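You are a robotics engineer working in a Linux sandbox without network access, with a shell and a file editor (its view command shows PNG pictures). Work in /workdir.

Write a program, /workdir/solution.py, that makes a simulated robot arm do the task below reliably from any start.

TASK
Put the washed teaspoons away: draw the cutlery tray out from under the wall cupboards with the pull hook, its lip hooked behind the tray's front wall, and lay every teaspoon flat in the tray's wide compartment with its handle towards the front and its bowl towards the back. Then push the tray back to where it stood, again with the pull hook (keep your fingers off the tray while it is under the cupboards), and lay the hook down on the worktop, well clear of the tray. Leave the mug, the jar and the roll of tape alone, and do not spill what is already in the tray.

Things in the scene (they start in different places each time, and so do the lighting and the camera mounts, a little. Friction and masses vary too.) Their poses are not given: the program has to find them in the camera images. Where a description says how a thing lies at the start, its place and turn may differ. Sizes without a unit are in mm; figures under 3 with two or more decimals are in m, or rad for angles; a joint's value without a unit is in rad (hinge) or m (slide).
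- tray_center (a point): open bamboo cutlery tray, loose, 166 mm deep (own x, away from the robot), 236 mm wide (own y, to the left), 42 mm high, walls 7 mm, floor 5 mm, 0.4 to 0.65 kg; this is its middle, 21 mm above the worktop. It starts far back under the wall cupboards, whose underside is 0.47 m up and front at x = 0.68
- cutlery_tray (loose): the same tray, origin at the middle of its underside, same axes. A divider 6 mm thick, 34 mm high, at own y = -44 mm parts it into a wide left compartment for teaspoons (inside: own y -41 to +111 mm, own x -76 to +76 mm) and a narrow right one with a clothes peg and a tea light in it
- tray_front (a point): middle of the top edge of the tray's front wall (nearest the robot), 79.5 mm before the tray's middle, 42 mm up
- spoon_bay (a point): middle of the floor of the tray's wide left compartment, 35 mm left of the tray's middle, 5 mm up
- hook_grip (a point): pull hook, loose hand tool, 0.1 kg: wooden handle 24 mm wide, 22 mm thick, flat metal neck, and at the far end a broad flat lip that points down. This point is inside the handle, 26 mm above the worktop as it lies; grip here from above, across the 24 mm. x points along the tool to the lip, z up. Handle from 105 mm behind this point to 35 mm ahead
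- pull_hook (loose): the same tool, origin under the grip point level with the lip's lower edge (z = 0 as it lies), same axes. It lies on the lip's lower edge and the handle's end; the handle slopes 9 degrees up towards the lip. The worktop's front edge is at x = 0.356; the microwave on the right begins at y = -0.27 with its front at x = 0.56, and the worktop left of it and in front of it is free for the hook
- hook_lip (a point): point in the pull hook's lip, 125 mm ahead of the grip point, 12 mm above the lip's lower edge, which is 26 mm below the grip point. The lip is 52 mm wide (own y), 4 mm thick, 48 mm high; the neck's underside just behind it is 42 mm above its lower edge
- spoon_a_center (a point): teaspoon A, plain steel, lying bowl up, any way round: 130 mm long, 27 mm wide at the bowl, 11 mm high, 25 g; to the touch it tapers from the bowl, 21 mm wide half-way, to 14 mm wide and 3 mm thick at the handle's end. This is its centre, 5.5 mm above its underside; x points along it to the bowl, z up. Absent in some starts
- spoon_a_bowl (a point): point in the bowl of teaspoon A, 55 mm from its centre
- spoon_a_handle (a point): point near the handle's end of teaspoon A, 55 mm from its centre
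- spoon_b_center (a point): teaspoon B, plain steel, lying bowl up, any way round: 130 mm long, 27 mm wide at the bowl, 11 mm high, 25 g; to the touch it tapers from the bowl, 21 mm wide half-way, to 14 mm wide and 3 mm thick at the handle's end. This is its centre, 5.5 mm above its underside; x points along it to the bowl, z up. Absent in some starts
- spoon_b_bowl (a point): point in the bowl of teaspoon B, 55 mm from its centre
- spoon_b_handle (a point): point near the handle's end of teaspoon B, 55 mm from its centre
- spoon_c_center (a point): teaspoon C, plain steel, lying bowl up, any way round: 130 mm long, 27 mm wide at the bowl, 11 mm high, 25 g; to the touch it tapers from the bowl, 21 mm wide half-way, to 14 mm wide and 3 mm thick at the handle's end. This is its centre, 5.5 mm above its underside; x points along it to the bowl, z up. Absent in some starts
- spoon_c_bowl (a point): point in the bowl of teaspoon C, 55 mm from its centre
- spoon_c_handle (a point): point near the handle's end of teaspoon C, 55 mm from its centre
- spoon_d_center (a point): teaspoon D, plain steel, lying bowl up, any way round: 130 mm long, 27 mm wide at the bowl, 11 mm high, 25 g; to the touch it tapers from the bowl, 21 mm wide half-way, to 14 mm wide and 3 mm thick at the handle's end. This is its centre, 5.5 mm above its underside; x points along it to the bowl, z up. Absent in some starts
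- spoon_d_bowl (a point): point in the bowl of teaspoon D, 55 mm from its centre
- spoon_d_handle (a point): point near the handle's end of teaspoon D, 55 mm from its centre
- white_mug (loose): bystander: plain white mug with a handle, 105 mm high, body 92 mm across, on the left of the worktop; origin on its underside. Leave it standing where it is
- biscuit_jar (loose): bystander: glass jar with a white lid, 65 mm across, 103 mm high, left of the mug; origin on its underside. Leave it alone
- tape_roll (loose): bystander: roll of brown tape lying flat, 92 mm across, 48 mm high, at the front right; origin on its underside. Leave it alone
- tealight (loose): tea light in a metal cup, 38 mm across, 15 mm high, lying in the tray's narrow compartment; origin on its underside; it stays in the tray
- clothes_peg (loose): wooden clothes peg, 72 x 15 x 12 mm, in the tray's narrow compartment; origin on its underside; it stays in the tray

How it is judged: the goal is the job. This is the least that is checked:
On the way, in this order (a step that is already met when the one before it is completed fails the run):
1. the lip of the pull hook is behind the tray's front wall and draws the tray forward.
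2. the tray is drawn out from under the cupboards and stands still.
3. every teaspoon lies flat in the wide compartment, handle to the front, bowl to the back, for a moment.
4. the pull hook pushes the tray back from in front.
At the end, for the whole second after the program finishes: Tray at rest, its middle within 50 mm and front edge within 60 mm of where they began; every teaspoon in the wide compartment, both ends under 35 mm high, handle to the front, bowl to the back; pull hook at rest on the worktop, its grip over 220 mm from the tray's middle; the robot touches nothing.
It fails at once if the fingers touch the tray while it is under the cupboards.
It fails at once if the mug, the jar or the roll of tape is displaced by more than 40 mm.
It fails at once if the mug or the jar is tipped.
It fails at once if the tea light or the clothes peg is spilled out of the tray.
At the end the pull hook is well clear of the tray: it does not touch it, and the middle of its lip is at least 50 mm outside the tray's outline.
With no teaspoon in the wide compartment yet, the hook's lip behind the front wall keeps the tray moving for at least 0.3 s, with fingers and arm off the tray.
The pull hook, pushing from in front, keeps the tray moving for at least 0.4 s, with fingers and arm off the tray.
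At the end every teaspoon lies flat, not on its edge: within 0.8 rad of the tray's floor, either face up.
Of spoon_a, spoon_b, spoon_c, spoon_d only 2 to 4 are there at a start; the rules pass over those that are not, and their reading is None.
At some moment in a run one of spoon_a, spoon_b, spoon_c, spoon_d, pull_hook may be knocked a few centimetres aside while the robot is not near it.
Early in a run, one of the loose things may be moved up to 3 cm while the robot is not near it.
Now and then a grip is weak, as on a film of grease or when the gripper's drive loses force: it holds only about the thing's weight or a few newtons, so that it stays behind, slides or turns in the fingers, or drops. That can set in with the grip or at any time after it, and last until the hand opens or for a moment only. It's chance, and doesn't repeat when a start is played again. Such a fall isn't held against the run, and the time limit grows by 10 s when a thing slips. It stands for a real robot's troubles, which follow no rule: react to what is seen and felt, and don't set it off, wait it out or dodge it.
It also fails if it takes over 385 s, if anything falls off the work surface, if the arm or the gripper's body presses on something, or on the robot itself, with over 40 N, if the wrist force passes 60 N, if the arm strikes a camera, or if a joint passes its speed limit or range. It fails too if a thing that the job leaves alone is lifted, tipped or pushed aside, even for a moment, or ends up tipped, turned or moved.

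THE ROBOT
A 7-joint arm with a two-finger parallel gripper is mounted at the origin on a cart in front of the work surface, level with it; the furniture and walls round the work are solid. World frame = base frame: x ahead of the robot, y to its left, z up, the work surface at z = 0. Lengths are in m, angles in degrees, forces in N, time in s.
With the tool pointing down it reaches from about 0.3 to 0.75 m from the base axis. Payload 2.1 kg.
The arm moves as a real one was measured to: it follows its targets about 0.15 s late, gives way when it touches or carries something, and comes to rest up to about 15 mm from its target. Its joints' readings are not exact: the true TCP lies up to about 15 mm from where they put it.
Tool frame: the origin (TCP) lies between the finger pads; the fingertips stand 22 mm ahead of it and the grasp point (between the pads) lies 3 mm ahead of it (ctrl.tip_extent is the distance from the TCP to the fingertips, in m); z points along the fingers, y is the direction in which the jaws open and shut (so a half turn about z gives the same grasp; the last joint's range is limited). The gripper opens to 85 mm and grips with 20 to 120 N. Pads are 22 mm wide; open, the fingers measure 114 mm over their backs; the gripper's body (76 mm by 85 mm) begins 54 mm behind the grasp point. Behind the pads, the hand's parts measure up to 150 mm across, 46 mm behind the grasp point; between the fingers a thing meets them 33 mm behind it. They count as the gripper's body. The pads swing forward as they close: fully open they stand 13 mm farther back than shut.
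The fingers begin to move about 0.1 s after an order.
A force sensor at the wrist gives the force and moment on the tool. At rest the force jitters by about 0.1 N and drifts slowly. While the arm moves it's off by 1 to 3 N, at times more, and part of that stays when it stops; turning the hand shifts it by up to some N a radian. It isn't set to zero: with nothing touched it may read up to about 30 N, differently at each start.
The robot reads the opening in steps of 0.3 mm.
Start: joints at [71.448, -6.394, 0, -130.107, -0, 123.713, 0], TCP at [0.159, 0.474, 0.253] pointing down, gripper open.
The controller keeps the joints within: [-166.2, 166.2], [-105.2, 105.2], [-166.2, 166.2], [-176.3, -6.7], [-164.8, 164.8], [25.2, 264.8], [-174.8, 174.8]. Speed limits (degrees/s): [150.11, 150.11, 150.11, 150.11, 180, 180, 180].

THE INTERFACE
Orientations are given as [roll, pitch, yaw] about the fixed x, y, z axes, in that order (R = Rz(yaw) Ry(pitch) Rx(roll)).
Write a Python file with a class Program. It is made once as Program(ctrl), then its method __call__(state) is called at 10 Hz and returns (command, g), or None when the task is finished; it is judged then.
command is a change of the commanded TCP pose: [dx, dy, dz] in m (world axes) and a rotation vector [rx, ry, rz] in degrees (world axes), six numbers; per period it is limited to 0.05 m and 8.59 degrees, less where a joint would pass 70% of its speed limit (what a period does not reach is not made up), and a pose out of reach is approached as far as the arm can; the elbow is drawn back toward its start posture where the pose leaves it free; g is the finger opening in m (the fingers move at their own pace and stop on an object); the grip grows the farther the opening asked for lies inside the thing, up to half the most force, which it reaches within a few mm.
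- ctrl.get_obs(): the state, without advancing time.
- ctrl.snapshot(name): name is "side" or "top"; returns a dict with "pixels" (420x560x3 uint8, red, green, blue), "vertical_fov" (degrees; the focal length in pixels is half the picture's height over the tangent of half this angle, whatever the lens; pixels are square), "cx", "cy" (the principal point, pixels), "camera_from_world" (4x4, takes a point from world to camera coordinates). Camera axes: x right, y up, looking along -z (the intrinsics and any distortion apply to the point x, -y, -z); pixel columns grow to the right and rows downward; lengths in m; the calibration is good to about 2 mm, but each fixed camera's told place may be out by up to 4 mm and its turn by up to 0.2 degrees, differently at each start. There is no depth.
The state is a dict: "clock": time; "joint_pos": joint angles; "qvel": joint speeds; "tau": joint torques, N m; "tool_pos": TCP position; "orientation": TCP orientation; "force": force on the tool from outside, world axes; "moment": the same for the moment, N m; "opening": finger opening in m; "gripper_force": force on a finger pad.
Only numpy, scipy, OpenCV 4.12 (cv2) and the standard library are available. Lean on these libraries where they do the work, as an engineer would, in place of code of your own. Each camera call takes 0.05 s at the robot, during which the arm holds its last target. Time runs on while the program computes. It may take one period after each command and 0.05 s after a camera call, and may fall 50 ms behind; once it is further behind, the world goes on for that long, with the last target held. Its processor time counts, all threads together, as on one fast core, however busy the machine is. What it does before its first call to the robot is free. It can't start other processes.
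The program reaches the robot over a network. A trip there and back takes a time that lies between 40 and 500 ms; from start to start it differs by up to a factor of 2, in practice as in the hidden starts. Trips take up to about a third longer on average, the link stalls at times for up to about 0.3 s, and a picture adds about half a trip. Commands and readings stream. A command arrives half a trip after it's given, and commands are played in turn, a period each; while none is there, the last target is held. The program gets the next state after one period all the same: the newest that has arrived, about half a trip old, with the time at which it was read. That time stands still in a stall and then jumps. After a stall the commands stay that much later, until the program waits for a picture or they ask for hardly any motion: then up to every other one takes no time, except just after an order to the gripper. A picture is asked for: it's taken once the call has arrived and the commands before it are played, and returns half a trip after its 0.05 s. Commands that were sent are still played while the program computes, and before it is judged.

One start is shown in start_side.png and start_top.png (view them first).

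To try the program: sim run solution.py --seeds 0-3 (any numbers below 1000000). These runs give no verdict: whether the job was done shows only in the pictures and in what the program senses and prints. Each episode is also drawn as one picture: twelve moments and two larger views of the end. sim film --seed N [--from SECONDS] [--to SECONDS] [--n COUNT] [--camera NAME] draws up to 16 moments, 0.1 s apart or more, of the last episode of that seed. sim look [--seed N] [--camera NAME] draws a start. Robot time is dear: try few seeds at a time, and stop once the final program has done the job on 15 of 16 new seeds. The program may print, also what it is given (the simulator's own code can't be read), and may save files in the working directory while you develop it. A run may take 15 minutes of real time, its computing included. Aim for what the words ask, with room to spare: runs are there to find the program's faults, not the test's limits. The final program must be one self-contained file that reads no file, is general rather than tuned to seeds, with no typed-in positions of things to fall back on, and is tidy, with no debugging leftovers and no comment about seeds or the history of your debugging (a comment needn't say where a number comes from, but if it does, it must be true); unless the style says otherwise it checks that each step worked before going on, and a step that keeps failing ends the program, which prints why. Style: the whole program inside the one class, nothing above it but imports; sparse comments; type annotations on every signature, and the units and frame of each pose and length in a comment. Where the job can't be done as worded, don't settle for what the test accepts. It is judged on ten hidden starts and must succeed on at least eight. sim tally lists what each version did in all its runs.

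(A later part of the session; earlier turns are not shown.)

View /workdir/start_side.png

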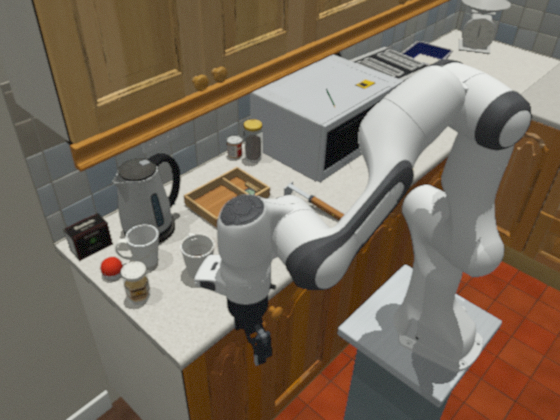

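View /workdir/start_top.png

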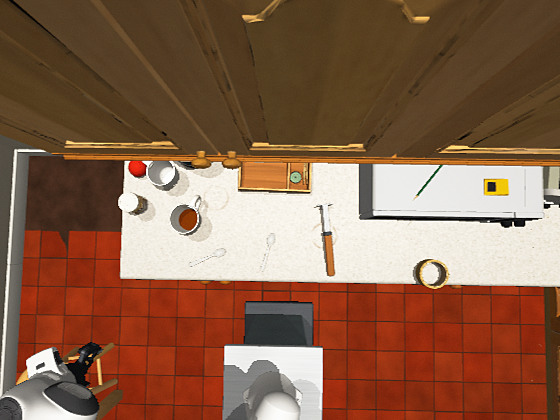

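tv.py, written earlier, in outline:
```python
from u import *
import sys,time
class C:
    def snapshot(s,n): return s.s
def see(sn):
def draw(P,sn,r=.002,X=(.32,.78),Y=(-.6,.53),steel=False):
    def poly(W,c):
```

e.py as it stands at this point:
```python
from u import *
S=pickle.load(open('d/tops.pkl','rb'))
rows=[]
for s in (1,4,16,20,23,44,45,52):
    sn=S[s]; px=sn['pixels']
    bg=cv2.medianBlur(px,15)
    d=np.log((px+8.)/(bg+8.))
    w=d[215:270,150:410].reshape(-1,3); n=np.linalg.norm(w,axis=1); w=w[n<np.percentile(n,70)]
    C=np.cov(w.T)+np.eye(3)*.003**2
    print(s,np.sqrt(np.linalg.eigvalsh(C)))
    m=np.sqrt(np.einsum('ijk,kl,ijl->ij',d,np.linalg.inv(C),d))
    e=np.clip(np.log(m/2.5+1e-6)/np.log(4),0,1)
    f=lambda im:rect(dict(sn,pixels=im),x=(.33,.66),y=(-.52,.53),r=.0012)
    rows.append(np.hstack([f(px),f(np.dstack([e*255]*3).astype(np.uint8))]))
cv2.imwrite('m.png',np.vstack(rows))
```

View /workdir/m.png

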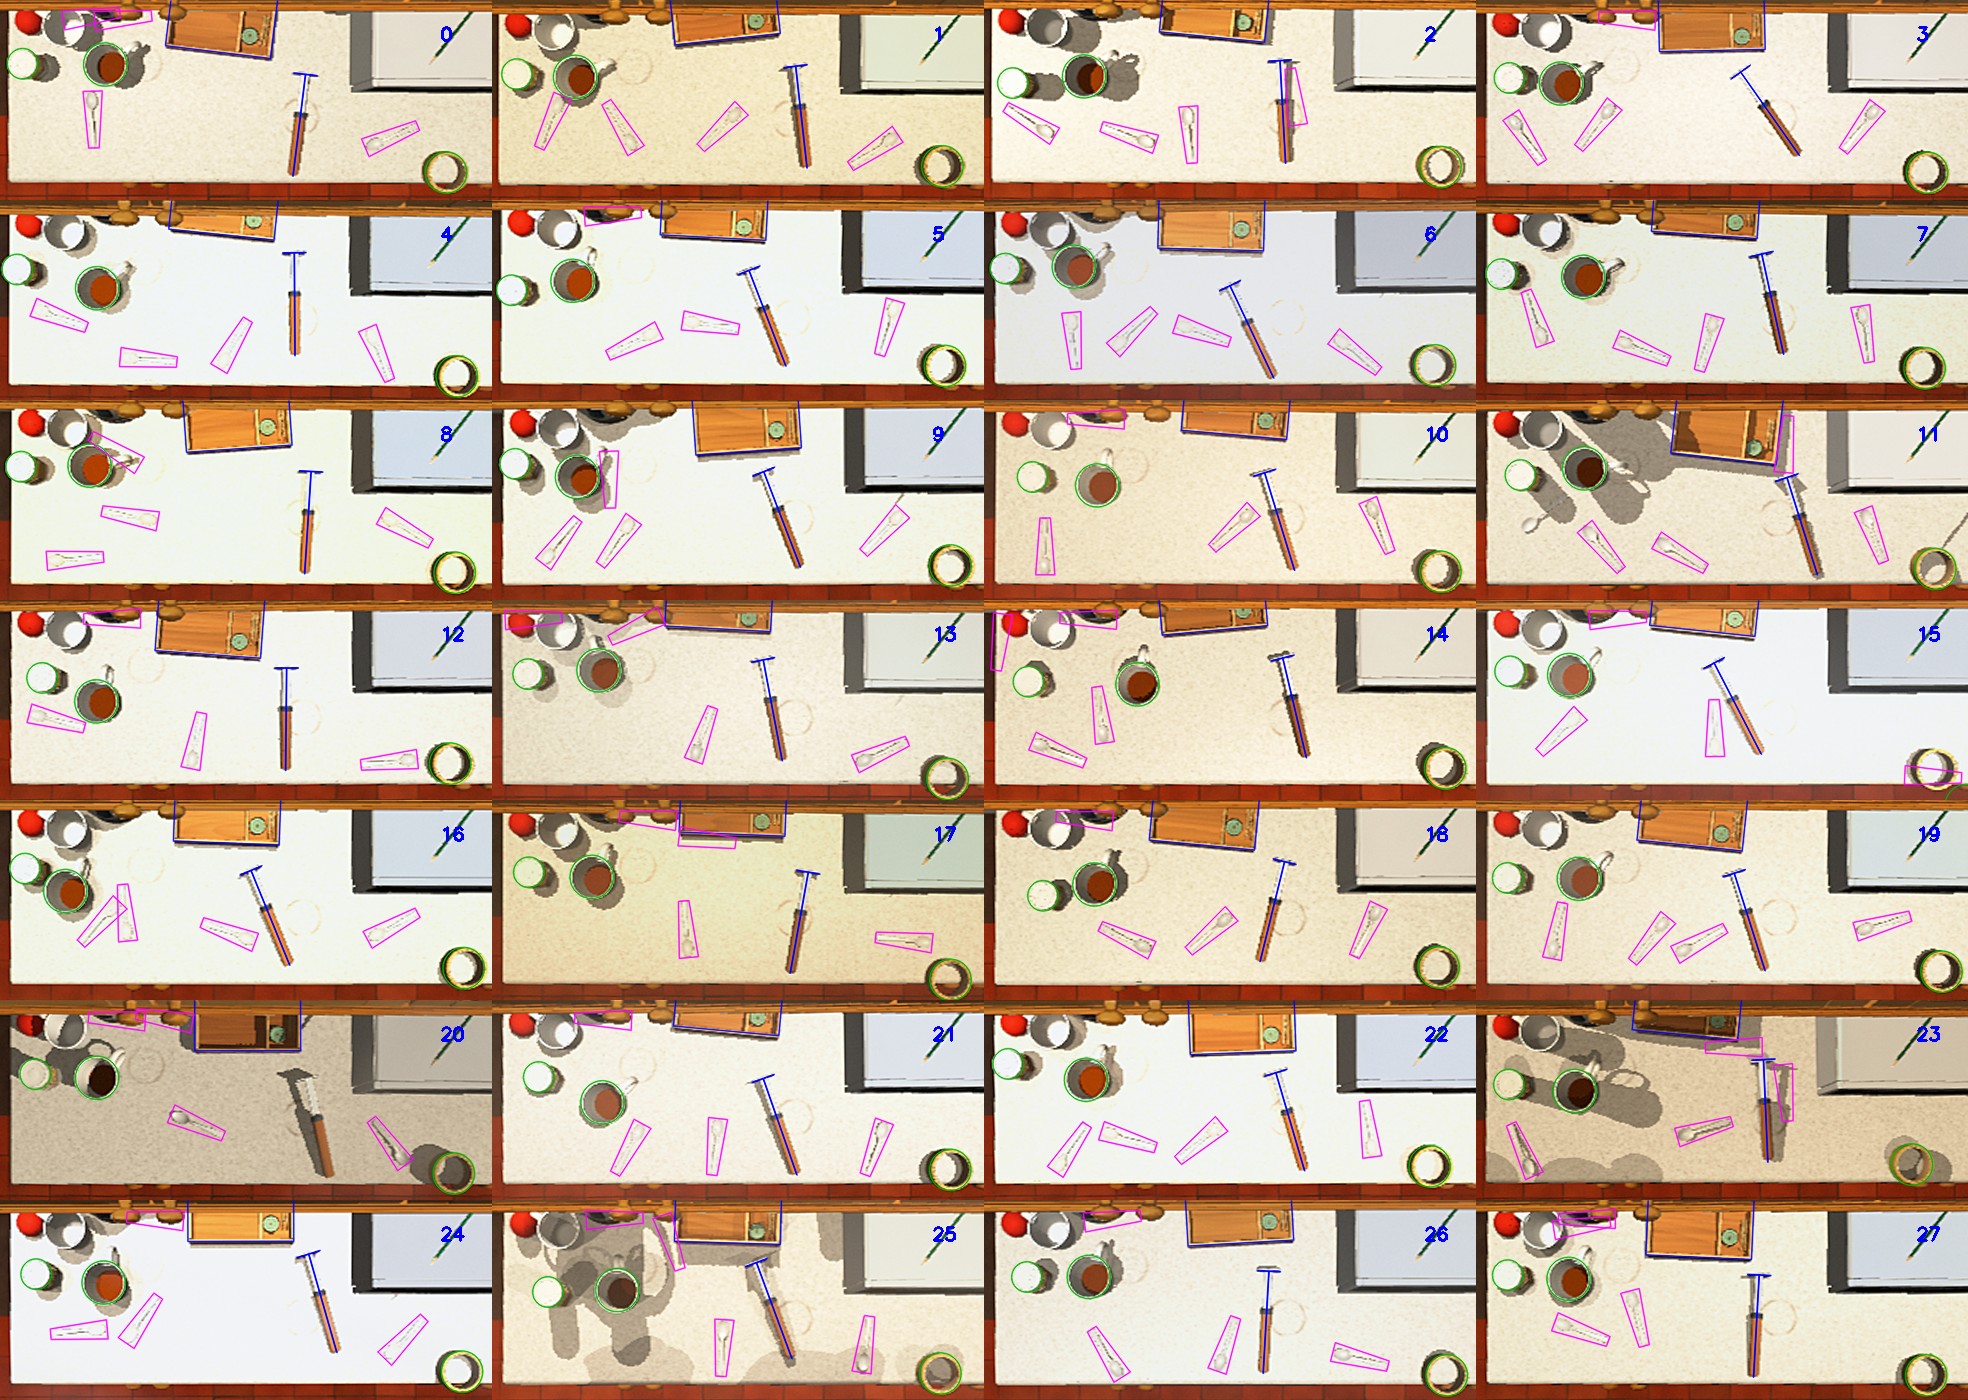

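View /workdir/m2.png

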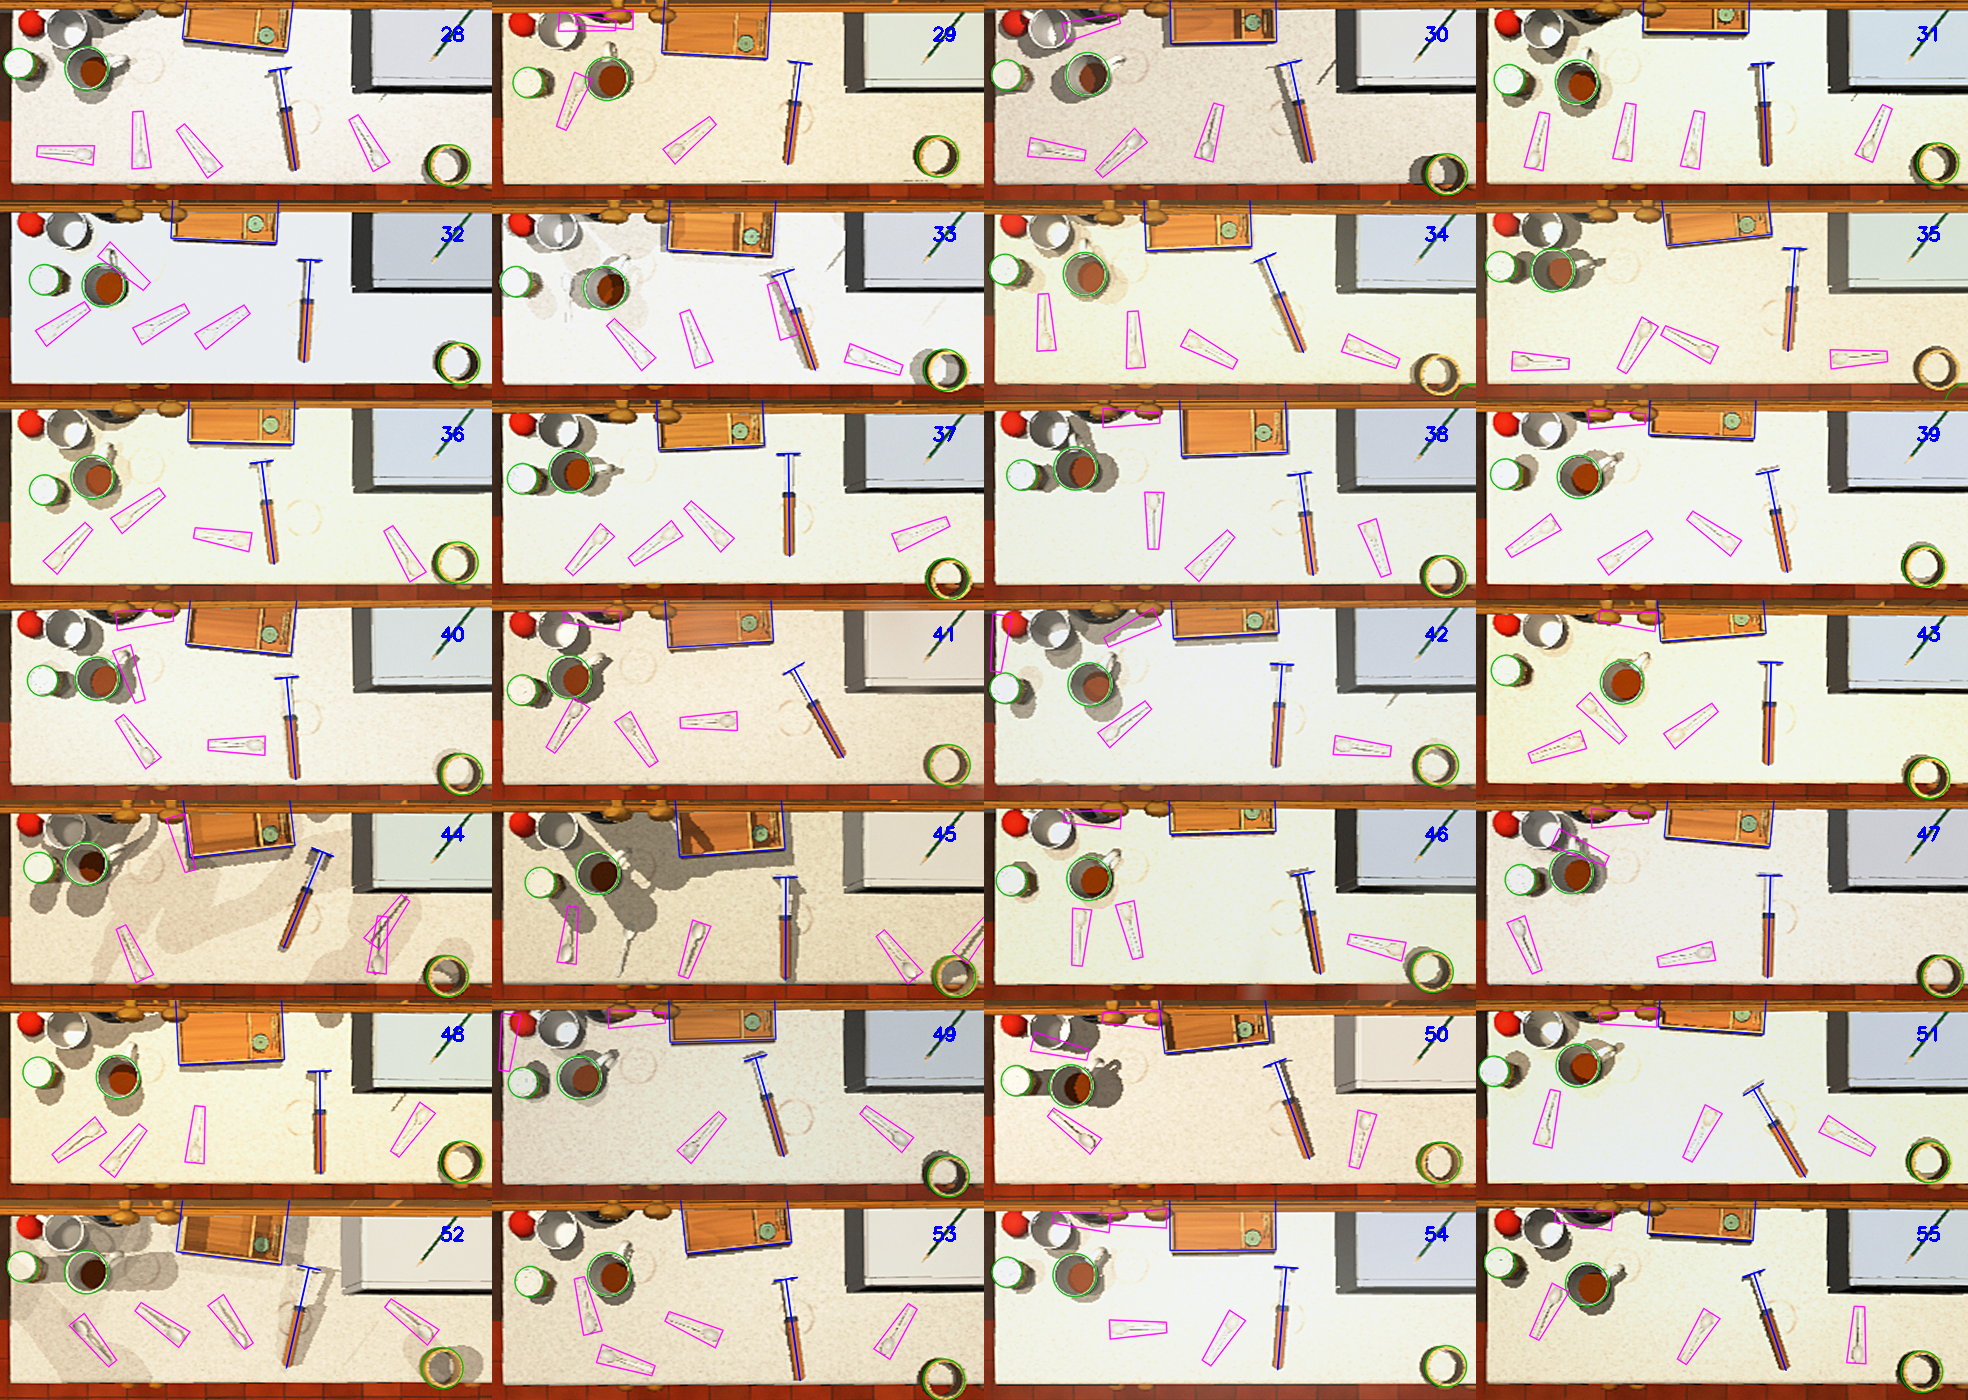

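```bash
cd /workdir; cat > e.py <<'E'
from tv import *
S=pickle.load(open('d/tops.pkl','rb'))
c=[]
for s,x,y in ((11,.5,.38),(33,.54,.36),(45,.45,.22),(45,.48,.35),(33,.5,-.13),(44,.47,-.35),(38,.44,-.38),(52,.44,.31),(29,.55,.33),(25,.43,-.35),(15,.44,0),(23,.43,.42)):
    sn=S[s];P=see(sn); px=sn['pixels']; L=np.log(px+8.).astype(np.float32)
    w=L[...,2]-L[...,0]; w8=np.clip(128+w*400,0,255).astype(np.uint8); ch=np.clip(128+(w8.astype(float)-cv2.medianBlur(w8,15))*4,0,255)
    bh=np.clip(cv2.morphologyEx(L.mean(-1),cv2.MORPH_BLACKHAT,np.ones((3,3)))*1500,0,255)
    f=lambda im:rect(dict(sn,pixels=im if im.ndim==3 else np.dstack([im]*3).astype(np.uint8)),x=(x-.1,x+.1),y=(y-.1,y+.1),r=.0008)[:245,:245]
    c.append(np.hstack([f(px),f(P.dbg['steel']*255),f(ch),f(bh)]))
sheet(c,2)
E
python3 e.py; (for s in $(seq 56 115); do f=$(sim look --seed $s --camera top | awk '{print $2}'); mv $f L/$s.png; done) >/dev/null 2>&1 &
```

View /workdir/m.png

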